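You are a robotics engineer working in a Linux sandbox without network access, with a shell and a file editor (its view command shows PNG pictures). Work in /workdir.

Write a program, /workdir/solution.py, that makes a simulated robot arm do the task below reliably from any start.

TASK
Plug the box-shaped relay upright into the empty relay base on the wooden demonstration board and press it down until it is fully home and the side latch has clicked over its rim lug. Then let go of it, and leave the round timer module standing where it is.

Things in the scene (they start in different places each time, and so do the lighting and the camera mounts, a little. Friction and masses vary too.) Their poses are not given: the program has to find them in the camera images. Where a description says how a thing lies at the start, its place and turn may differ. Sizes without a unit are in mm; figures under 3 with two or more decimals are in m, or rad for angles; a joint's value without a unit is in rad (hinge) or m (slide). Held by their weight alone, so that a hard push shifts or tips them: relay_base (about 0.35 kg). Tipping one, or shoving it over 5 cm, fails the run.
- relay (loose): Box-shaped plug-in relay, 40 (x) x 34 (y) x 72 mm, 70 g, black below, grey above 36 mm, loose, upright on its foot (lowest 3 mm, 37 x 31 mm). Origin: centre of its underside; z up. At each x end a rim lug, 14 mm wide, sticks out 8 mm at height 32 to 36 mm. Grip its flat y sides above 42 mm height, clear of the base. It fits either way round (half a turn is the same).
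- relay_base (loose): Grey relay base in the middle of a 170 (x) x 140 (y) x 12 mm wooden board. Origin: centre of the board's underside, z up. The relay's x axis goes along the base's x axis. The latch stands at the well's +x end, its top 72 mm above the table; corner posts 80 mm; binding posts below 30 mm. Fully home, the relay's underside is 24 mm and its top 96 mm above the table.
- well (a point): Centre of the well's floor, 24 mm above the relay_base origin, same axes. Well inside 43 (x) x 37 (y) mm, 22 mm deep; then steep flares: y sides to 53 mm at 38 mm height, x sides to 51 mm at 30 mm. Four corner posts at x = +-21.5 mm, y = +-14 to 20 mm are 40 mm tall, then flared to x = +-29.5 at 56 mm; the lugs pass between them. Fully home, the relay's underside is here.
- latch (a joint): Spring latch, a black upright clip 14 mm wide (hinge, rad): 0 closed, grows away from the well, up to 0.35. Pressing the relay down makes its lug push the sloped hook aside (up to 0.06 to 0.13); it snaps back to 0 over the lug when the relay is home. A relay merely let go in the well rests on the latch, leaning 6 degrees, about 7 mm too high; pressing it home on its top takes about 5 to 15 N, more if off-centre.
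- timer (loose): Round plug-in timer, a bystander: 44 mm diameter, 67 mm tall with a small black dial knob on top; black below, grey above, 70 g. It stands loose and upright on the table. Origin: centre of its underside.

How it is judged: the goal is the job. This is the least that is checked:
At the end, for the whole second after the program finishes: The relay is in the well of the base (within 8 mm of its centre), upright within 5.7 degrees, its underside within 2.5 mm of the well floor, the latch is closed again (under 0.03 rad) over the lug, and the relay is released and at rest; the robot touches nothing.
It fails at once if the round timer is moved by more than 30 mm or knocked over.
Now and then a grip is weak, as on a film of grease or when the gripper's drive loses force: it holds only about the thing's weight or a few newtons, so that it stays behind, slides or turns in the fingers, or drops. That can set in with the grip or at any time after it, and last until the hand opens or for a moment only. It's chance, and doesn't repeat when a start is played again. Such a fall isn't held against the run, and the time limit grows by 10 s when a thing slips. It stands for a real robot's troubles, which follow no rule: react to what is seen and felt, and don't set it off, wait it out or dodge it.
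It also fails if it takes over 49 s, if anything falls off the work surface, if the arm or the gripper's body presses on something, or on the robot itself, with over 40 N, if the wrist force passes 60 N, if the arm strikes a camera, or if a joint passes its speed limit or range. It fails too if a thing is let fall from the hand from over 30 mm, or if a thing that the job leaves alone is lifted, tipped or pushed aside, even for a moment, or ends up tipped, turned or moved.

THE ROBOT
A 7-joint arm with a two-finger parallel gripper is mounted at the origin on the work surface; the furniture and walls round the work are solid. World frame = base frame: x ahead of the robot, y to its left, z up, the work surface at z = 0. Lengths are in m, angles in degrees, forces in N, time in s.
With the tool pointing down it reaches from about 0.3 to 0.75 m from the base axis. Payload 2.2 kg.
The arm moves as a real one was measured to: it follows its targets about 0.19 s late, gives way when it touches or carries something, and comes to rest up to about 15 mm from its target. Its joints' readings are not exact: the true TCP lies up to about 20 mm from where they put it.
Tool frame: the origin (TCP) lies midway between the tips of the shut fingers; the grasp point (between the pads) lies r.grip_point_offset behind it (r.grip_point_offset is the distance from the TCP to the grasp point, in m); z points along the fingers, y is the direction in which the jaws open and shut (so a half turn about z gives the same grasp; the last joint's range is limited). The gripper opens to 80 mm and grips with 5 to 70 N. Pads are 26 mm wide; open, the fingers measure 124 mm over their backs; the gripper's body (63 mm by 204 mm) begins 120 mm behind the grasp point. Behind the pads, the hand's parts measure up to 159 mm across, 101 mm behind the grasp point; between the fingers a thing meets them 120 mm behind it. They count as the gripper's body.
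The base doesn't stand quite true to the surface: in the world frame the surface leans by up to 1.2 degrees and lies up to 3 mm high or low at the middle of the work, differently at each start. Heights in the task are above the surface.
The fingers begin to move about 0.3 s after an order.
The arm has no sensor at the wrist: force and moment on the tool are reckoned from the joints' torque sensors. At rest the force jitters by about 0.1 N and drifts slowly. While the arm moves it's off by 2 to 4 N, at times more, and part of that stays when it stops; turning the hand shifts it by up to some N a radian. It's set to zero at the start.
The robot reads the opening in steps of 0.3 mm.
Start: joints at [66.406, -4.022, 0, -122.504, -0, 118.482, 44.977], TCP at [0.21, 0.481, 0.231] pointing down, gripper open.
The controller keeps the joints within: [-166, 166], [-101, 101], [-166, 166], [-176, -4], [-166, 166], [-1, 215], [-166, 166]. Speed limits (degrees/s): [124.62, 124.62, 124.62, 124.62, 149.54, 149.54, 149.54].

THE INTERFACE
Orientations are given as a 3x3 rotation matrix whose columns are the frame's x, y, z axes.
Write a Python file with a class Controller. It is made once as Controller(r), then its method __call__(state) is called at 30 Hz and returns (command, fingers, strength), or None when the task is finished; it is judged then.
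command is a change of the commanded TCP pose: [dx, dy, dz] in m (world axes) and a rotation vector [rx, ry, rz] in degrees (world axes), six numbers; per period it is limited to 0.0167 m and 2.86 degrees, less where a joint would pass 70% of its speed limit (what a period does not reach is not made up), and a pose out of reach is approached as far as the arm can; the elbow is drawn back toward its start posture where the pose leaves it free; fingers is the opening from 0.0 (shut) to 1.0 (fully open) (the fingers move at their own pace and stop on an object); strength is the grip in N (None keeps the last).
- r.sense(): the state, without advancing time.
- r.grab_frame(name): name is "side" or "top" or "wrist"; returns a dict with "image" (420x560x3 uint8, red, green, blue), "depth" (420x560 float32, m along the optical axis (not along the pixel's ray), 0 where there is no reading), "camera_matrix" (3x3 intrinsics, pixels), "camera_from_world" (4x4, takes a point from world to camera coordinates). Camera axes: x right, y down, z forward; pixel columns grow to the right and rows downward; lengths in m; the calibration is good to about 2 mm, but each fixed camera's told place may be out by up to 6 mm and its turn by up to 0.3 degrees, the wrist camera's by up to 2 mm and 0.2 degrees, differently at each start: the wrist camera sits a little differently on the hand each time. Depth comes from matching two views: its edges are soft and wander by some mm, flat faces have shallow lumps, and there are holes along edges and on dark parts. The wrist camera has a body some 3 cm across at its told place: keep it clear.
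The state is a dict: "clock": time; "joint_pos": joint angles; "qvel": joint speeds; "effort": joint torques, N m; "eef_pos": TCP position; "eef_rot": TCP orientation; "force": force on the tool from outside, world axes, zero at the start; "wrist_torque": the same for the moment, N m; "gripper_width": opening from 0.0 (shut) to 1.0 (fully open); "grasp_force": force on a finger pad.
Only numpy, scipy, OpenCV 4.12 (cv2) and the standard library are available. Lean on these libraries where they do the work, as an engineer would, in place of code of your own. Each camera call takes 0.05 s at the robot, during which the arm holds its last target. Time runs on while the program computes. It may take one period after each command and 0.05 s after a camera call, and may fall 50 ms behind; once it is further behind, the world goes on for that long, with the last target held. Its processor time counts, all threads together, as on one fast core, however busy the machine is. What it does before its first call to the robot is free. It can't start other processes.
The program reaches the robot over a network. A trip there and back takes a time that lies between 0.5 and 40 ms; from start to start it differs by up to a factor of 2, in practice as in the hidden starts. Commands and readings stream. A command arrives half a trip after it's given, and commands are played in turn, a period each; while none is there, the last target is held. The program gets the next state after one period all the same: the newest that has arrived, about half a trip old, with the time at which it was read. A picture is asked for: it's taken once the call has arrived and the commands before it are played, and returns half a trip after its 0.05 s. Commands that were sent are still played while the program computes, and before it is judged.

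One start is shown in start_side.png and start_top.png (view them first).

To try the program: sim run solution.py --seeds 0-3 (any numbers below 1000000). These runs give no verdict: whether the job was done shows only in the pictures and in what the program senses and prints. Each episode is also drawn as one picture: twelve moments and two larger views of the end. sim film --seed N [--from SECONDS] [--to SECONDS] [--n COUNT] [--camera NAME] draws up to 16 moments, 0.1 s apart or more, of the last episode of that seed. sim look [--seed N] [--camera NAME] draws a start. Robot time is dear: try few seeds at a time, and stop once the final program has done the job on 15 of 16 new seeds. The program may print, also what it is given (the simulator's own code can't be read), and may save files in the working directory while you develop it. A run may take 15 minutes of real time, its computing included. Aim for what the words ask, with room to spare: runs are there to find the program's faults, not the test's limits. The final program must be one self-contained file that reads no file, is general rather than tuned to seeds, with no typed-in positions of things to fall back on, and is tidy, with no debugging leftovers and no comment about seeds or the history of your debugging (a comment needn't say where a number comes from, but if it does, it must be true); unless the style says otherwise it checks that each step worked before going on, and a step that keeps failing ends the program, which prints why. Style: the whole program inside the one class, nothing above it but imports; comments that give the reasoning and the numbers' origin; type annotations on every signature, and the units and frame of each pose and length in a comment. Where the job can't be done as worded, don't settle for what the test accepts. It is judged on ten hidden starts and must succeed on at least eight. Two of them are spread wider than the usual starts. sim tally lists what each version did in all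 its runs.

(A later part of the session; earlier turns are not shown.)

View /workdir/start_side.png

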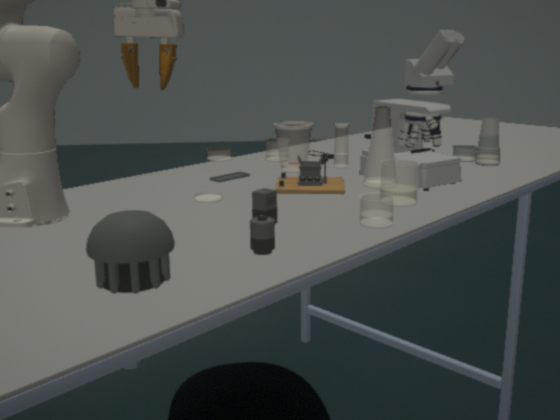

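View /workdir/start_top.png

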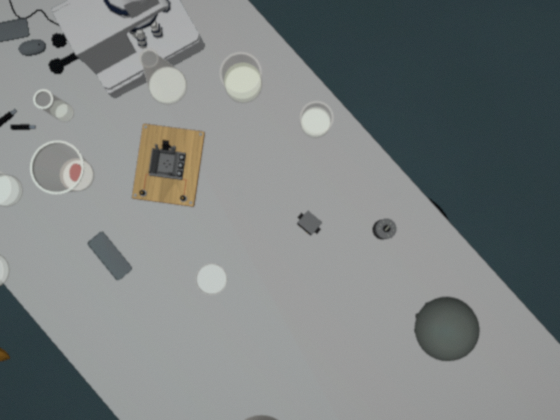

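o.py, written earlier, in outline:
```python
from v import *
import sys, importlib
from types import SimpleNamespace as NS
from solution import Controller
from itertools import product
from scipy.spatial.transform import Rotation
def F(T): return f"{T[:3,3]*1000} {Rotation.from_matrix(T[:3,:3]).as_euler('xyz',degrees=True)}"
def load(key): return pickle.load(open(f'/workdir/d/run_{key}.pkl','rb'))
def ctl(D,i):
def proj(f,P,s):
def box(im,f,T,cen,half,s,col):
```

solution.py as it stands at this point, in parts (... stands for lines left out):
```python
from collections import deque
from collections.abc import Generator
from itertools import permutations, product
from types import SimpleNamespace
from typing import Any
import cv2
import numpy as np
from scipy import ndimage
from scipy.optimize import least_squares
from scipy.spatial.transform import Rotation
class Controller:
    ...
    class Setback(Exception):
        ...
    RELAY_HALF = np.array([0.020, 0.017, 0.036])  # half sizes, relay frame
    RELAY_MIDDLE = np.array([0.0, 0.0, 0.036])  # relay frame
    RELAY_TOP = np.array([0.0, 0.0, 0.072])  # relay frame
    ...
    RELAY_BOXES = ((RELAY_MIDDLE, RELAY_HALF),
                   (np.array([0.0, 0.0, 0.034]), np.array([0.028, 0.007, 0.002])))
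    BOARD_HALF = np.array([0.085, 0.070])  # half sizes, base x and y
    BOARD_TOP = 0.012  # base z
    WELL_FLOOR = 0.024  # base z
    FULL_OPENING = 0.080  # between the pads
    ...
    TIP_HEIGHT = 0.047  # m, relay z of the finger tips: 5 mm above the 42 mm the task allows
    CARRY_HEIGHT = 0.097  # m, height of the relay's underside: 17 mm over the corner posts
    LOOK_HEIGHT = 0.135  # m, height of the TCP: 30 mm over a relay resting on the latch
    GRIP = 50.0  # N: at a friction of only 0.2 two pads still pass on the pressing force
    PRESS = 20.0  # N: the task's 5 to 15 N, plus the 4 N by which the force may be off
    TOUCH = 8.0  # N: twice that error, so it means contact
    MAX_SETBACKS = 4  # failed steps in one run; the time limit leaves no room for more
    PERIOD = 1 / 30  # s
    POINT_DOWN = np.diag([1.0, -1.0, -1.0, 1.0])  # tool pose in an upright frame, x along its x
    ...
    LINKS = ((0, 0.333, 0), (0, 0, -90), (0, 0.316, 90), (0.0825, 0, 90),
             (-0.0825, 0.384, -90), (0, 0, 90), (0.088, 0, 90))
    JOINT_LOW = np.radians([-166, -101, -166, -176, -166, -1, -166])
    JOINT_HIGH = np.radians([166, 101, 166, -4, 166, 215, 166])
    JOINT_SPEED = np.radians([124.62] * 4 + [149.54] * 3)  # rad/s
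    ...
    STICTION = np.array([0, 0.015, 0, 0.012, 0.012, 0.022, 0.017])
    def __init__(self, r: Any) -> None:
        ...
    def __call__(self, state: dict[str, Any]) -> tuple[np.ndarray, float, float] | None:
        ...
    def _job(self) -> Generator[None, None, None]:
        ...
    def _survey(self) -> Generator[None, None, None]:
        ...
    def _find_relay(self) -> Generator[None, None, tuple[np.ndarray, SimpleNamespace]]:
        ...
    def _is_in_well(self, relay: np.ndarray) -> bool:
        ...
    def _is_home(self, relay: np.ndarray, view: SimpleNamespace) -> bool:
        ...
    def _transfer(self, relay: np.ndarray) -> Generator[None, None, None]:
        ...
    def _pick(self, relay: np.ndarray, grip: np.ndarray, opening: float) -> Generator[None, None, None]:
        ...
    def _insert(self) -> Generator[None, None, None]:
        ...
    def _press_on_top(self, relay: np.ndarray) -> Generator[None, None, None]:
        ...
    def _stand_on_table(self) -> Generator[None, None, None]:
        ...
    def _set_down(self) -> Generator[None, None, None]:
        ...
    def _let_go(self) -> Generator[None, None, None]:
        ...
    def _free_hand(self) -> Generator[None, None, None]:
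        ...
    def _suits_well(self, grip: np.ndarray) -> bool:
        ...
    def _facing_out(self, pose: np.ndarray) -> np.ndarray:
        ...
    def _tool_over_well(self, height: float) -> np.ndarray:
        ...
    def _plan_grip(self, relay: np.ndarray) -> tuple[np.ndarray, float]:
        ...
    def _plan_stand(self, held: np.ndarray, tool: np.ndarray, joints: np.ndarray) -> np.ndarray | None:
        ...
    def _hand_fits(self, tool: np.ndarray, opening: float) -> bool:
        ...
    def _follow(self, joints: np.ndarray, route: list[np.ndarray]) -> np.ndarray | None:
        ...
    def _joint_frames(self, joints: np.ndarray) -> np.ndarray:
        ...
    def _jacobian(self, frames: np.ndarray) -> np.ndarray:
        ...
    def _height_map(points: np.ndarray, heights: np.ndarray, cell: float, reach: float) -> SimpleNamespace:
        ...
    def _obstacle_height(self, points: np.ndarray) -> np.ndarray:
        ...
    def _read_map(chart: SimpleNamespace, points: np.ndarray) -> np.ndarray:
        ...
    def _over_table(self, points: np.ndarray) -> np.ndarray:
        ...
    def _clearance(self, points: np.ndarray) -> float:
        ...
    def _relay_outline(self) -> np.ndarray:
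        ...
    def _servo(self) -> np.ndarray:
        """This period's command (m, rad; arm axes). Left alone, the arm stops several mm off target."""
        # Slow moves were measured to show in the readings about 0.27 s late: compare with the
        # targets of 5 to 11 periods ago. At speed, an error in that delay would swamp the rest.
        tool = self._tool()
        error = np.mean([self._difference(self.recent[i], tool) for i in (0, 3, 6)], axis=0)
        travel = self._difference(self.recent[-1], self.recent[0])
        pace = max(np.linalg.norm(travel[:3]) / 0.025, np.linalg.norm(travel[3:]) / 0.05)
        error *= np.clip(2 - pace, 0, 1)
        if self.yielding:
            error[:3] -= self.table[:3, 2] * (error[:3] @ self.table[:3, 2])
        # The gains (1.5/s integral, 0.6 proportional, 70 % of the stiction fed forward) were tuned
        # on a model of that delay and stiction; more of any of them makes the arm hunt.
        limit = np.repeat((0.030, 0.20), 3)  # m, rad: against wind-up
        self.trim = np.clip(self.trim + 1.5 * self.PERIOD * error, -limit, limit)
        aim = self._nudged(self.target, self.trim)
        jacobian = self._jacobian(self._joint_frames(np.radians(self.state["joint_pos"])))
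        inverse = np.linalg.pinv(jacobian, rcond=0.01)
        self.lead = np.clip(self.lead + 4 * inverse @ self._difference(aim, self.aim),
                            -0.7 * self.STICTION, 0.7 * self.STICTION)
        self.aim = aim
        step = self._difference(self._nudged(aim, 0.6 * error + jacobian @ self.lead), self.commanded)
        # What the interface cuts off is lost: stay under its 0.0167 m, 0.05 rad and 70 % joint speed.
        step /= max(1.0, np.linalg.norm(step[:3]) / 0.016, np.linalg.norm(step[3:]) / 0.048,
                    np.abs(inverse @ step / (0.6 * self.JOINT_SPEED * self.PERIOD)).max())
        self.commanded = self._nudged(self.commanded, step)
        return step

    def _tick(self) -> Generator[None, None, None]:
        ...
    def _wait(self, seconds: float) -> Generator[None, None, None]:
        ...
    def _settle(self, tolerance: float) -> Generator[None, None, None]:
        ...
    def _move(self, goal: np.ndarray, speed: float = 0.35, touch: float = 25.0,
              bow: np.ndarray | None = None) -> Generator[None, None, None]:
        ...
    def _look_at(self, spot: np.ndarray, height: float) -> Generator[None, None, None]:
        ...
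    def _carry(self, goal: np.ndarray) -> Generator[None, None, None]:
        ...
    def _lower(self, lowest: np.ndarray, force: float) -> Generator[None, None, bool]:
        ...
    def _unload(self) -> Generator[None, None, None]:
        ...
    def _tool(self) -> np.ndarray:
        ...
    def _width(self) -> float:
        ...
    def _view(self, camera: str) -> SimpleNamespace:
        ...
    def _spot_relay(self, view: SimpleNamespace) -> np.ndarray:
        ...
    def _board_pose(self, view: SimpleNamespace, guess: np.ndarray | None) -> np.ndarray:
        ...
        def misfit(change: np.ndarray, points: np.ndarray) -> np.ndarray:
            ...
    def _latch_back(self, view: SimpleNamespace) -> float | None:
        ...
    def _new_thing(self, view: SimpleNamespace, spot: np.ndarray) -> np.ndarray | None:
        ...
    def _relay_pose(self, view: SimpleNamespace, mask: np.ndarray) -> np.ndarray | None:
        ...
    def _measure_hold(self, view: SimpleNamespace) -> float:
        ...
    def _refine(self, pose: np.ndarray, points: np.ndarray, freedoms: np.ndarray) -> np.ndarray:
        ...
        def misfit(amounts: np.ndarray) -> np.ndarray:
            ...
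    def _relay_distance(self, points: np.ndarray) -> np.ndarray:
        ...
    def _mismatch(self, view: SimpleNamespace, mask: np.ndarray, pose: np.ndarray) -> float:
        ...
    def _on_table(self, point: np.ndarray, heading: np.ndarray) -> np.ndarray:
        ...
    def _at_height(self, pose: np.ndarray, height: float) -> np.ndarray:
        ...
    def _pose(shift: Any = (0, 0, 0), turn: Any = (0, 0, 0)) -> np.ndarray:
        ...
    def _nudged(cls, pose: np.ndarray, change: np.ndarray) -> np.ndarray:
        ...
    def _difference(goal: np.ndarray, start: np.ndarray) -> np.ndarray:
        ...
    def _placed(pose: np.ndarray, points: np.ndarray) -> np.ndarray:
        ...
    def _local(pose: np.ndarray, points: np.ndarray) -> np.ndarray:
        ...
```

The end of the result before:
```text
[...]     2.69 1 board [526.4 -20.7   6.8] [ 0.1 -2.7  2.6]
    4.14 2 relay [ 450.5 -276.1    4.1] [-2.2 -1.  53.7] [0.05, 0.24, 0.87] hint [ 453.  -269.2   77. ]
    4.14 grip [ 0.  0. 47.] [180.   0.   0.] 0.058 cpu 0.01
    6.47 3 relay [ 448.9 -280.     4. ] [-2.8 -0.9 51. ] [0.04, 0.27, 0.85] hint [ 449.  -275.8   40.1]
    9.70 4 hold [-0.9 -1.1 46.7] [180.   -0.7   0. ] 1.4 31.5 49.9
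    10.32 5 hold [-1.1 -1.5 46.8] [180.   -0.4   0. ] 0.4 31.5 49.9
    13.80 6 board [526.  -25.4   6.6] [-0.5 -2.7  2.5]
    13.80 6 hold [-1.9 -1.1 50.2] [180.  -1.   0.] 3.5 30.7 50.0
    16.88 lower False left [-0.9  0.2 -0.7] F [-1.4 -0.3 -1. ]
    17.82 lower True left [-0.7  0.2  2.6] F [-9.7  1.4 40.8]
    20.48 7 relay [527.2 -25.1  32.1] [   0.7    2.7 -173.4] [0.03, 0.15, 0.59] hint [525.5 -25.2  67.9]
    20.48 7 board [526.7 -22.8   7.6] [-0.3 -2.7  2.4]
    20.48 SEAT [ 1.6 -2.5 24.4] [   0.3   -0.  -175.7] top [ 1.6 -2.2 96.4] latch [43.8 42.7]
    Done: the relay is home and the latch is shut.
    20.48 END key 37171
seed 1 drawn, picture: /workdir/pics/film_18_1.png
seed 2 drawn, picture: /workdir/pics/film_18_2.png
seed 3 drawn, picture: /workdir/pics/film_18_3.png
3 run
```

```bash
cd /workdir; cat > lg.py <<'E'
from o import *
log=load(sys.argv[1])[0];a,b,n=map(float,sys.argv[2:5])
for l in log[::int(n)]:
    if a<l['clock']<b: print(round(l['clock'],2),l['eef_pos']*1000,(l['eef_pos']-l['target'][:3,3])*1000,Rotation.from_matrix(l['eef_rot']@l['target'][:3,:3].T).as_rotvec(degrees=True),l['force'],round(l['gripper_width']*80,1),round(l['grasp_force']))
E
python3 lg.py 38317 7.6 11.3 3; echo; python3 lg.py 37171 9.3 18.4 4; python3 o.py 37171 5 6 7
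```

View /workdir/a.png

```text
7.67 [ 403.2 -338.2   93.3] [-0.1  3.8  9.9] [ 0.5 -0.2  0.4] [-2.5  7.4  1. ] 57.9 0
7.78 [ 402.2 -337.8   88.1] [-1.1  4.4 11.3] [0.7 0.2 0.3] [-2.2  7.8  2.6] 57.9 0
7.88 [ 401.1 -338.2   82.1] [-2.2  4.2 12. ] [0.8 0.4 0.1] [-2.5  7.6  0.8] 57.9 0
7.97 [ 401.2 -339.6   76.4] [-2.1  3.  12.1] [0.7 0.4 0. ] [-1.9  6.5  1.7] 57.9 0
8.07 [ 402.1 -341.    71.1] [-1.2  1.7 10.8] [0.5 0.4 0. ] [-3.4  8.6  2.2] 57.9 0
8.18 [ 402.8 -341.4   65.9] [-0.4  1.3  7.1] [0.4 0.3 0.1] [-2.4  8.   2.2] 57.9 0
8.28 [ 402.9 -341.2   61. ] [-0.3  1.6  2.3] [0.4 0.3 0.1] [-4.5  7.6  1.1] 57.9 0
8.38 [ 402.8 -341.1   57.6] [-0.4  1.7 -1.1] [0.4 0.3 0.1] [-4.2  6.8  1.4] 57.9 0
8.47 [ 403.2 -341.7   57. ] [ 0.   1.  -1.8] [0.3 0.2 0.1] [-4.6  7.9  1.4] 57.9 0
8.57 [ 404.1 -342.9   57.4] [ 0.9 -0.1 -1.4] [ 0.2 -0.   0.1] [-4.6  7.5  0.8] 57.9 0
8.68 [ 404.8 -343.6   57.6] [ 1.6 -0.8 -1.1] [ 0.1 -0.2  0. ] [-5.1  7.8  0.9] 57.9 0
8.78 [ 405.  -343.9   58.1] [ 1.8 -1.1 -0.7] [ 0.  -0.2  0.1] [-4.9  8.6  0.5] 57.9 0
8.88 [ 405.4 -344.3   59.2] [ 2.2 -1.6  0.4] [-0.1 -0.2  0.2] [-5.3  8.3  1.2] 57.9 0
8.97 [ 405.9 -344.7   60.5] [ 2.7 -2.   1.7] [-0.3 -0.3  0.1] [-5.5  8.7  0.1] 57.9 0
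9.07 [ 406.2 -344.8   61. ] [ 3.  -2.   2.2] [-0.3 -0.4 -0.1] [-4.8  7.9 -0.2] 57.9 0
9.18 [ 406.2 -344.7   60.9] [ 3.  -2.   2.1] [-0.3 -0.4 -0.2] [-4.7  7.6  0. ] 57.9 0
9.28 [ 406.  -344.7   60.8] [ 2.8 -2.   2. ] [-0.2 -0.4 -0.1] [-4.8  7.9 -0.3] 57.9 0
9.38 [ 405.5 -344.5   60.4] [ 2.3 -1.7  1.6] [-0.2 -0.3 -0.1] [-4.8  7.7  0.3] 57.9 0
9.47 [ 404.9 -344.1   59.8] [ 1.7 -1.3  1.1] [-0.2 -0.2 -0. ] [-4.1  7.4  0.1] 57.9 0
9.57 [ 404.5 -343.5   59.4] [ 1.3 -0.8  0.6] [-0.1 -0.2  0. ] [-3.8  7.9  0.8] 57.9 0
9.68 [ 404.2 -343.2   59.1] [ 1.  -0.4  0.3] [-0.1 -0.2  0.1] [-3.5  8.   1. ] 57.9 0
9.78 [ 403.8 -343.    58.9] [ 0.6 -0.2  0.1] [-0.  -0.1  0.1] [-4.5  7.9  1.6] 56.8 0
9.88 [ 403.3 -342.7   58.7] [ 0.1  0.1 -0.1] [ 0.  -0.   0.1] [-4.8  7.7  0.9] 48.8 0
9.97 [ 403.  -342.5   58.6] [-0.2  0.2 -0.2] [ 0.1  0.  -0. ] [-4.9  7.4  0.4] 39.0 0
10.07 [ 402.8 -342.4   58.5] [-0.4  0.4 -0.3] [ 0.1  0.1 -0.1] [-4.5  7.2  1.1] 31.5 50
10.18 [ 402.8 -342.4   58.5] [-0.4  0.4 -0.3] [ 0.1  0.1 -0.1] [-4.5  7.3  1.8] 31.5 50
10.36 [ 402.8 -342.4   58.4] [-0.4  0.4 -2.2] [ 0.1  0.1 -0.1] [-4.3  7.2  1. ] 33.6 3
10.46 [ 402.8 -342.4   58.4] [-0.4  0.4 -9.3] [ 0.1  0.1 -0. ] [-4.3  7.3  1.2] 33.6 2
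10.56 [ 402.7 -342.3   58.7] [ -0.5   0.5 -16.2] [ 0.1  0.1 -0.1] [-4.3  7.4 -0.1] 33.6 2
10.66 [ 403.4 -342.7   62.1] [  0.2   0.1 -14.7] [ 0. -0. -0.] [-4.   7.3 -1.9] 31.0 50
10.76 [ 405.5 -344.    69.5] [ 2.3 -1.3 -7.2] [-0.1 -0.2 -0. ] [-3.2  6.7 -1.9] 30.7 50
10.86 [ 406.8 -344.9   77. ] [ 3.6 -2.1 -0.3] [-0.2 -0.4 -0. ] [-1.7  8.9 -0.1] 30.7 50
11.05 [ 405.  -344.1   80.9] [ 1.8 -1.4 -3.6] [-0.1 -0.2 -0.1] [-1.9  8.6 -2.1] 30.7 50
11.15 [ 404.2 -343.8   80.7] [  1.   -1.1 -17.1] [-0.  -0.1 -0.1] [-2.1  8.3 -2.5] 30.7 50
11.25 [ 404.2 -343.7   81.6] [  1.   -0.9 -32.8] [-0.  -0.1 -0. ] [-2.6  7.6 -3.5] 30.7 50

9.4 [ 447.4 -278.3   50.8] [ 0.7  0.8 -0.1] [ 0.3 -0.1 -0.1] [-0.6 -0.5 -2.9] 42.4 0
9.53 [ 447.3 -278.5   50.9] [ 0.6  0.6 -0. ] [ 0.2 -0.1 -0.1] [-0.4 -0.4 -2.8] 31.5 50
9.67 [ 447.3 -278.5   50.9] [ 0.6  0.6 -0. ] [ 0.2 -0.  -0.1] [-0.3 -0.3 -2.9] 31.5 50
9.88 [ 447.2 -278.7   50.9] [ 0.5  0.4 -6.3] [ 0.2 -0.  -0.1] [-0.4 -0.3 -2.8] 31.5 50
10.02 [ 447.2 -278.8   51.2] [  0.5   0.3 -15.9] [ 0.2 -0.  -0.1] [-0.3  0.1 -3. ] 31.5 50
10.15 [ 447.7 -279.1   55.7] [  1.    0.1 -13.1] [ 0.1 -0.1 -0. ] [-0.5 -1.2 -3.3] 31.5 50
10.28 [ 449.1 -279.6   65.7] [ 2.4 -0.4 -3.2] [-0.  -0.4 -0. ] [-0.2 -2.8 -3.3] 31.5 50
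10.5 [ 448.5 -279.5   73.5] [ 1.8 -0.4 -2.9] [-0.  -0.4 -0. ] [-2.2 -1.  -3.3] 31.5 50
10.63 [ 448.  -279.6   73.4] [  1.4  -0.5 -21.1] [-0.1 -0.4 -0. ] [-2.  -0.6 -4.4] 31.5 50
10.77 [ 448.9 -280.    78. ] [  2.3  -0.9 -38.7] [-0.1 -0.3  0. ] [-0.9 -1.4 -5.1] 31.5 50
10.9 [ 450.8 -280.5   93.7] [  4.1  -1.4 -42.8] [ 0.  -0.2  0. ] [-0.6 -0.8 -3.4] 31.5 50
11.03 [ 452.9 -281.3  117.8] [  6.3  -2.2 -29.4] [ 0.  -0.5  0. ] [ 0.2 -2.3 -4.3] 31.5 50
11.17 [ 453.3 -281.5  140.6] [ 2.6 -3.7 -7.1] [-0.1 -0.8  0.5] [-0.4 -1.3 -2.6] 31.5 50
11.3 [ 450.7 -280.1  152.1] [-16.3  -8.    4.2] [-0.2 -0.6  2.1] [-0.6 -2.4 -3.2] 31.5 50
11.43 [ 449.  -275.2  147.9] [-42.5 -13.   -0.1] [-0.   0.2  4.3] [-2.1 -1.7 -3.9] 31.5 50
11.57 [ 459.3 -267.2  143.2] [-60.1 -19.6  -5.1] [-0.   0.6  6.3] [-3.2 -0.8 -3.9] 31.5 50
11.7 [ 482.8 -256.8  144.5] [-63.  -28.1  -4. ] [-0.3  0.3  7.8] [-2.6 -2.8 -3.9] 31.5 50
11.83 [ 510.8 -240.8  146.5] [-56.  -35.3  -2.3] [-0.4  0.1  9. ] [-1.3 -2.  -3.1] 33.3 5
11.97 [ 537.5 -220.   146.5] [-42.2 -41.6  -2.6] [-0.3  0.1  9.9] [ 0.8 -3.1 -1.9] 30.7 50
12.1 [ 558.8 -196.6  144.9] [-24.3 -47.8  -4.5] [-0.3  0.2 10.4] [ 0.7 -2.2 -3.3] 30.7 50
12.23 [ 572.9 -170.4  145.3] [ -4.7 -52.4  -4.4] [-0.5  0.1 10.3] [ 1.  -3.5 -3.3] 30.7 50
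12.37 [ 581.6 -142.3  147.4] [ 16.3 -54.4  -2.6] [-0.6 -0.   9.7] [-0.7 -3.7 -2.3] 30.7 50
12.5 [ 582.2 -112.4  147.9] [ 32.8 -51.6  -2.3] [-0.4  0.2  8.6] [ 0.7 -2.  -3.5] 30.7 50
12.63 [573.  -82.5 147.6] [ 39.1 -43.3  -2.8] [-0.2  0.5  7. ] [ 1.2 -3.  -3.9] 30.7 50
12.77 [558.2 -55.7 148. ] [ 35.1 -29.9  -2.5] [-0.1  0.7  5. ] [-0.4 -2.2 -1.4] 30.7 50
12.9 [542.  -35.3 149.1] [ 21.6 -12.7  -1.4] [-0.1  0.8  2.5] [-0.1 -1.  -4.3] 30.7 50
13.03 [529.1 -24.2 150.3] [ 8.8 -1.6 -0.2] [-0.2  0.8  0.8] [-0.2 -0.6 -3.6] 30.7 50
13.17 [522.  -23.4 151.1] [ 1.6 -0.8  0.6] [-0.4  0.4  0.4] [-0.5 -1.3 -2.7] 30.7 50
13.3 [518.4 -25.5 151. ] [-1.9 -2.9  0.5] [-0.5  0.1  0.2] [-0.4 -1.9 -3.5] 30.7 50
13.43 [518.  -25.6 150.8] [-2.4 -3.   0.3] [-0.4  0.1  0.1] [ 0.4 -1.9 -3.7] 30.7 50
13.57 [518.2 -24.4 150.9] [-2.1 -1.8  0.4] [-0.4  0.1  0.1] [ 0.5 -1.1 -3.9] 30.7 50
13.7 [518.6 -23.5 151. ] [-1.8 -0.9  0.5] [-0.3  0.   0.2] [ 1.  -1.3 -3.4] 30.7 50
13.92 [518.9 -23.8 151.1] [-1.5 -0.6  2.2] [-0.2  0.   0.1] [ 0.4 -1.2 -3.4] 30.7 50
14.05 [518.8 -24.  150.8] [-1.7  1.5  7.6] [0.2 0.5 0.2] [ 0.1 -0.8 -2.3] 30.7 50
14.18 [516.5 -24.2 145. ] [-4.1  1.5  2.3] [0.3 0.9 0.1] [ 0.1 -0.7 -1.4] 30.7 50
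14.32 [515.7 -24.9 137.9] [-4.9  0.8 -4.8] [ 0.4  1.  -0.1] [-0.4 -2.  -3.9] 30.7 50
14.45 [518.3 -25.1 137.4] [-2.3  0.5 -5.3] [ 0.4  0.5 -0.2] [-0.3 -2.8 -3.5] 30.7 50
14.58 [521.7 -24.8 139.9] [ 1.2  0.9 -2.8] [ 0.3 -0.1 -0.1] [-2.6 -1.7 -3.4] 30.7 50
14.72 [523.8 -24.6 143.6] [3.2 1.1 0.9] [ 0.3 -0.5 -0.1] [-2.7 -1.  -3.9] 30.7 50
14.85 [524.8 -24.8 146.5] [4.2 0.9 3.8] [ 0.3 -0.9 -0.1] [-1.4 -2.4 -3.3] 30.7 50
14.98 [524.  -25.1 146.5] [3.5 0.6 3.8] [ 0.2 -0.7 -0.1] [-1.6 -2.1 -3.4] 30.7 50
15.12 [520.4 -25.1 144.8] [-0.1  0.6  2.1] [ 0.2 -0.1 -0.1] [ 0.1 -3.6 -3.2] 30.7 50
15.25 [517.5 -24.9 142.8] [-3.   0.7  0.1] [ 0.2  0.3 -0.1] [ 0.3 -2.6 -1.3] 30.7 50
15.38 [516.8 -24.9 141.6] [-3.9  0.8  1.9] [ 0.2  0.5 -0.1] [ 0.5 -2.4 -1.5] 30.7 50
15.52 [517.  -25.1 140.7] [-3.9  0.6  5. ] [ 0.2  0.5 -0.1] [ 1.  -2.4 -2. ] 30.7 50
15.65 [517.7 -25.4 136.8] [-3.4  0.4  5.1] [ 0.1  0.5 -0.1] [ 1.  -1.6 -0.4] 30.7 50
15.78 [517.9 -25.5 131.1] [-3.4  0.3  3.4] [ 0.1  0.6 -0.1] [ 2.9 -2.6 -1.3] 30.7 50
15.92 [518.5 -25.5 126.1] [-2.9  0.3  2.4] [ 0.1  0.5 -0.1] [ 1.1 -2.8 -0.9] 30.7 50
16.05 [519.3 -25.5 122. ] [-2.3  0.3  2.3] [ 0.1  0.4 -0. ] [ 0.6 -3.2 -2.2] 30.7 50
16.18 [520.4 -25.5 118.6] [-1.4  0.3  2.9] [ 0.1  0.2 -0. ] [ 0.2 -3.1 -1.1] 30.7 50
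16.32 [521.  -25.6 115.3] [-1.   0.3  3.5] [ 0.1  0.2 -0. ] [ 0.2 -2.8 -0.9] 30.7 50
16.45 [521.2 -25.6 111.3] [-1.1  0.2  3.5] [ 0.1  0.2 -0. ] [-0.5 -2.8 -0.5] 30.7 50
16.58 [521.4 -25.7 107.2] [-1.1  0.2  3.5] [ 0.1  0.1 -0. ] [-0.7 -1.4 -2.7] 30.7 50
16.72 [521.5 -25.7 103.1] [-1.1  0.2  3.4] [ 0.   0.1 -0. ] [-0.5 -2.9 -2.2] 30.7 50
16.85 [521.7 -25.8  99.1] [-1.1  0.2  3.3] [ 0.   0.1 -0. ] [-1.5 -2.5 -3.6] 30.7 50
16.98 [521.9 -25.8  95. ] [-1.1  0.2  3.3] [ 0.   0.1 -0. ] [-1.3 -1.3 -2.4] 30.7 50
17.12 [522.  -25.9  91. ] [-1.2  0.1  3.2] [ 0.   0.1 -0. ] [ 0.7 -1.5 -0.7] 30.7 50
17.25 [521.8 -26.   89. ] [-1.6  0.1  5.2] [ 0.   0.2 -0. ] [-1.5 -0.4  4.3] 30.7 50
17.38 [521.8 -26.   88.6] [-1.8  0.1  8.8] [-0.   0.1 -0. ] [-2.8  0.   5.3] 30.7 50
17.52 [521.6 -26.1  87.7] [-2.2  0.  11.9] [-0. -0. -0.] [-3.6 -0.2  7.7] 30.7 50
17.65 [521.7 -26.   87.5] [-2.2  0.1 15.7] [-0.  -0.1 -0. ] [-4.1 -0.3  9.5] 30.7 50
17.78 [522.3 -25.9  82.7] [-1.9  0.2 14.9] [-0.  -0.2 -0. ] [-0. -1. -1.] 30.7 50
17.92 [524.3 -25.9  80.8] [0.7 0.2 2.9] [-0.  -0.4  0. ] [-3.2  0.1 11.3] 30.7 50
18.05 [524.8 -25.9  81.3] [1.3 0.2 0.8] [-0.  -0.5  0. ] [-0.4 -1.  -2. ] 30.7 50
18.18 [525.9 -26.   82.1] [2.4 0.1 1.7] [-0.  -0.6  0. ] [ 1.3 -1.8 -4.6] 30.7 50
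18.32 [525.8 -26.2  82.1] [ 2.2 -0.1  1.6] [-0.1 -0.6 -0. ] [ 2.1 -1.9 -4.1] 30.7 50
```

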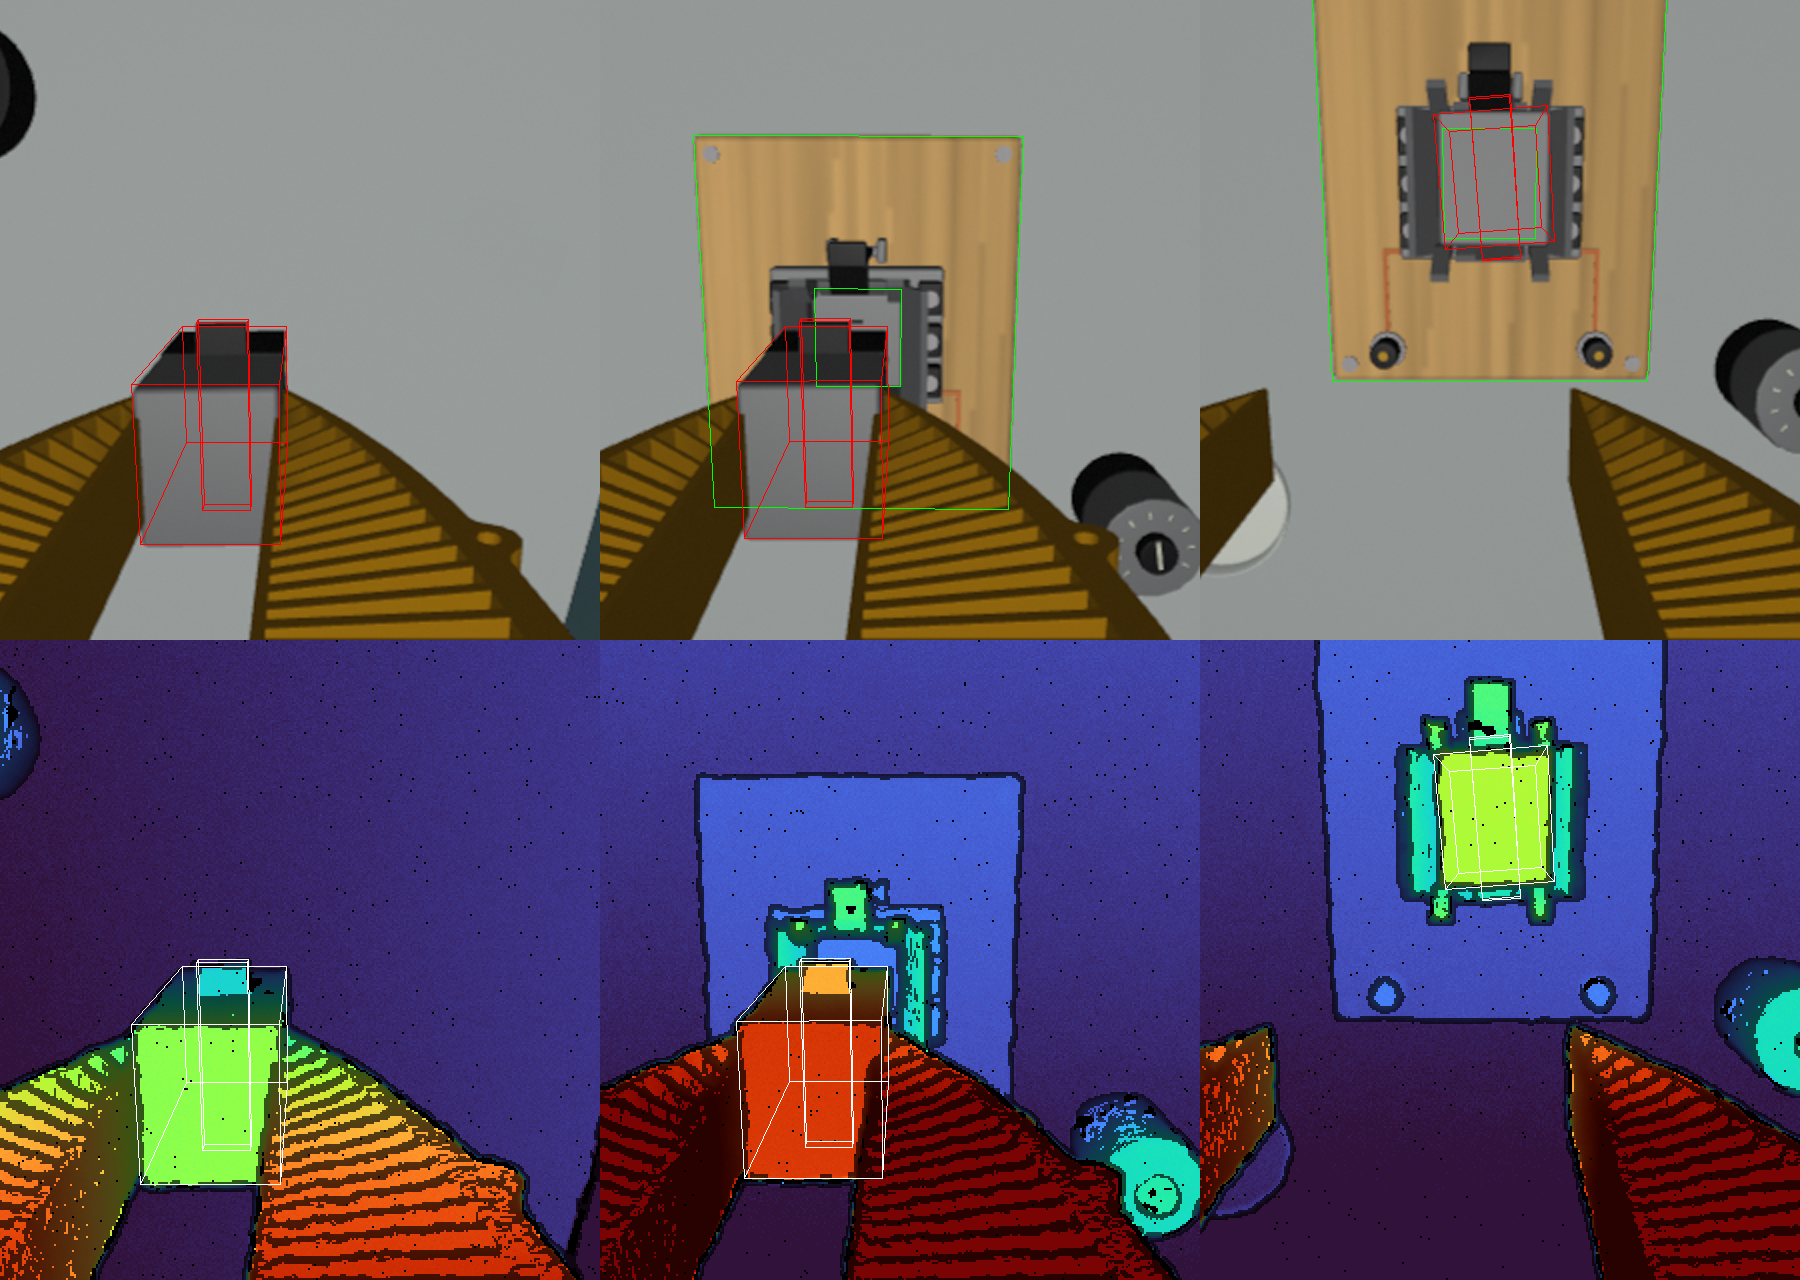

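```bash
cd /workdir; python3 - <<'E'
s=open('solution.py').read()
s=s.replace("for i in (0, 3, 6)]","for i in (1, 4, 7)]").replace("1.5 * self.PERIOD * error","self.ki * self.PERIOD * error").replace("4 * inverse @ self._difference(aim, self.aim)","2 * inverse @ self._difference(self.target, self.recent[-1])").replace("-0.7 * self.STICTION, 0.7 * self.STICTION","-self.ff * self.STICTION, self.ff * self.STICTION").replace("0.6 * error +","self.kp * error +")
s+='''
    kp=.6;ki=2;ff=0
    def _job(s):
        np.set_printoptions(precision=1,suppress=True,linewidth=200)
        def rec(g,E):
            for _ in g:
                E.append((s._tool()-s.target)[:3,3]*1000);yield
        P=lambda x,y,z:s._pose((x,y,z))@s.POINT_DOWN
        yield from s._move(P(.5,-.1,.24))
        for s.kp,s.ki,s.ff in ((.6,2,0),(1.,2.5,0),(1.5,3,0),(.6,2,.5),(1.,2.5,.5),(1.,1.5,.7),(1.5,3,.5)):
            yield from s._move(P(.55,.05,.24));A=[];yield from rec(s._wait(1.2),A)
            B=[];yield from rec(s._move(P(.55,.05,.19),speed=.06),B);C=[];yield from rec(s._wait(1.2),C)
            n=lambda E,k:np.linalg.norm(np.array(E)[2::4,:k],axis=1)
            print(s.kp,s.ki,s.ff,'arrive',n(A,3)[1:],'desc',n(B,2),'end',n(C,2),'z',np.array(C)[6::4,2])
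            yield from s._move(P(.5,-.1,.24))
'''
open('servo_test.py','w').write(s)
E
sim run servo_test.py --seeds 3-4
```

```text
seed 3: ran (43.87 s)
  peaks (forces smoothed over 0.04 s; joint_speed as a share of its limit): {'wrist_N': 1.55, 'joint_speed': 0.25}
  printed:
    0.6 2 0 arrive [3.8 3.7 3.7 4.  3.2 2.6 2.5 2.6] desc [2.4 2.1 2.  1.2 2.5 3.7 2.2 1.3 1.1] end [0.9 1.  0.8 0.6 0.4 0.3 0.3 0.3 0.4] z [0.7 0.3 0.3 0.4 0.4 0.4 0.3 0.2]
    1.0 2.5 0 arrive [7.5 1.8 4.4 3.3 3.2 3.  2.7 2.7] desc [2.6 2.1 0.9 1.6 3.8 3.2 3.1 3.2 1.9] end [0.6 1.1 1.1 0.7 0.6 0.7 0.7 0.6 0.5] z [0.6 0.4 0.5 0.5 0.5 0.5 0.4 0.2]
    1.5 3 0 arrive [8.  6.1 8.  4.2 2.5 5.4 3.3 4.8] desc [2.2 0.9 1.3 0.4 2.5 0.9 0.5 0.3 0.2] end [1.5 2.7 0.4 2.5 2.7 2.  1.3 1.4 1.3] z [-4.6 -3.   0.3  0.7  0.  -0.6 -0.6 -0.6]
    0.6 2 0.5 arrive [9.9 3.9 0.8 1.  1.1 1.1 1.1 1.1] desc [0.7 0.9 0.8 0.9 0.4 0.2 0.3 0.4 0.4] end [0.6 0.7 0.4 0.2 0.2 0.2 0.2 0.1 0.1] z [-0.5 -0.8 -0.7 -0.7 -0.7 -0.7 -0.7 -0.7]
    1.0 2.5 0.5 arrive [5.4 0.9 3.5 3.2 3.  2.8 2.7 2.7] desc [2.5 2.1 0.3 2.6 2.  2.  2.9 2.5 1.2] end [0.6 0.5 0.5 0.8 0.8 0.7 0.7 0.7 0.7] z [ 0.8  0.4 -0.2 -0.3 -0.2 -0.2 -0.2 -0.2]
    1.0 1.5 0.7 arrive [5.  1.7 2.1 2.  2.  2.  2.  2.1] desc [2.  2.  1.3 1.5 1.8 1.6 1.5 1.2 1.1] end [1.6 1.6 1.2 1.1 1.1 1.2 1.  0.8 0.8] z [ 0.1  0.  -0.  -0.2 -0.2 -0.2 -0.2 -0.2]
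    1.5 3 0.5 arrive [4.4 1.8 4.7 3.3 4.1 3.2 1.9 0.9] desc [1.6 1.3 1.5 1.  3.2 2.1 1.8 0.4 2.5] end [1.2 0.9 1.6 2.  0.4 1.3 1.4 1.4 1.5] z [ 2.9 -1.3 -3.7 -2.9 -1.8 -1.6 -1.6 -1.6]
seed 4: ran (43.87 s)
  peaks (forces smoothed over 0.04 s; joint_speed as a share of its limit): {'wrist_N': 1.59, 'joint_speed': 0.25}
  printed:
    0.6 2 0 arrive [3.8 3.7 3.7 4.  3.2 2.6 2.5 2.6] desc [2.4 2.1 2.  1.2 2.5 3.7 2.2 1.3 1.1] end [0.9 1.  0.8 0.6 0.4 0.3 0.3 0.3 0.4] z [0.7 0.3 0.4 0.4 0.4 0.4 0.3 0.2]
    1.0 2.5 0 arrive [7.5 1.8 4.4 3.3 3.2 3.  2.7 2.7] desc [2.5 2.1 0.9 1.6 3.8 3.2 3.1 3.2 1.8] end [0.6 1.2 1.1 0.7 0.7 0.7 0.7 0.6 0.5] z [0.6 0.4 0.5 0.5 0.5 0.5 0.3 0.2]
    1.5 3 0 arrive [8.  6.1 8.  4.2 2.5 5.4 3.3 4.7] desc [2.1 0.8 1.2 0.4 2.4 0.9 0.5 0.2 0.3] end [1.6 2.8 0.4 2.6 2.7 1.9 1.1 1.2 1.1] z [-4.7 -3.1  0.4  0.9  0.  -0.7 -0.7 -0.7]
    0.6 2 0.5 arrive [9.8 3.8 0.8 1.  1.1 1.1 1.1 1.1] desc [0.7 0.8 0.8 0.9 0.4 0.2 0.3 0.4 0.4] end [0.6 0.7 0.4 0.2 0.2 0.2 0.2 0.1 0.1] z [-0.5 -0.8 -0.7 -0.7 -0.7 -0.7 -0.7 -0.7]
    1.0 2.5 0.5 arrive [5.4 0.9 3.5 3.2 3.  2.8 2.7 2.7] desc [2.5 2.1 0.3 2.6 2.  2.  2.9 2.5 1.2] end [0.6 0.5 0.5 0.9 0.8 0.7 0.7 0.7 0.7] z [ 0.9  0.4 -0.2 -0.2 -0.2 -0.2 -0.2 -0.2]
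    1.0 1.5 0.7 arrive [5.  1.7 2.1 2.  2.  2.  2.  2. ] desc [2.  2.  1.3 1.6 1.8 1.6 1.5 1.2 1.1] end [1.6 1.6 1.2 1.1 1.1 1.1 1.  0.8 0.8] z [ 0.1  0.  -0.  -0.2 -0.2 -0.2 -0.2 -0.2]
    1.5 3 0.5 arrive [4.4 1.8 4.7 3.3 4.1 3.2 1.9 1. ] desc [1.6 1.3 1.5 0.9 3.2 2.  1.9 0.4 2.5] end [1.2 0.9 1.6 1.9 0.5 1.3 1.4 1.4 1.5] z [ 2.9 -1.4 -3.8 -3.  -1.7 -1.4 -1.4 -1.4]
seed 3 drawn, picture: /workdir/pics/film_20_3.png
seed 4 drawn, picture: /workdir/pics/film_20_4.png
2 run
```

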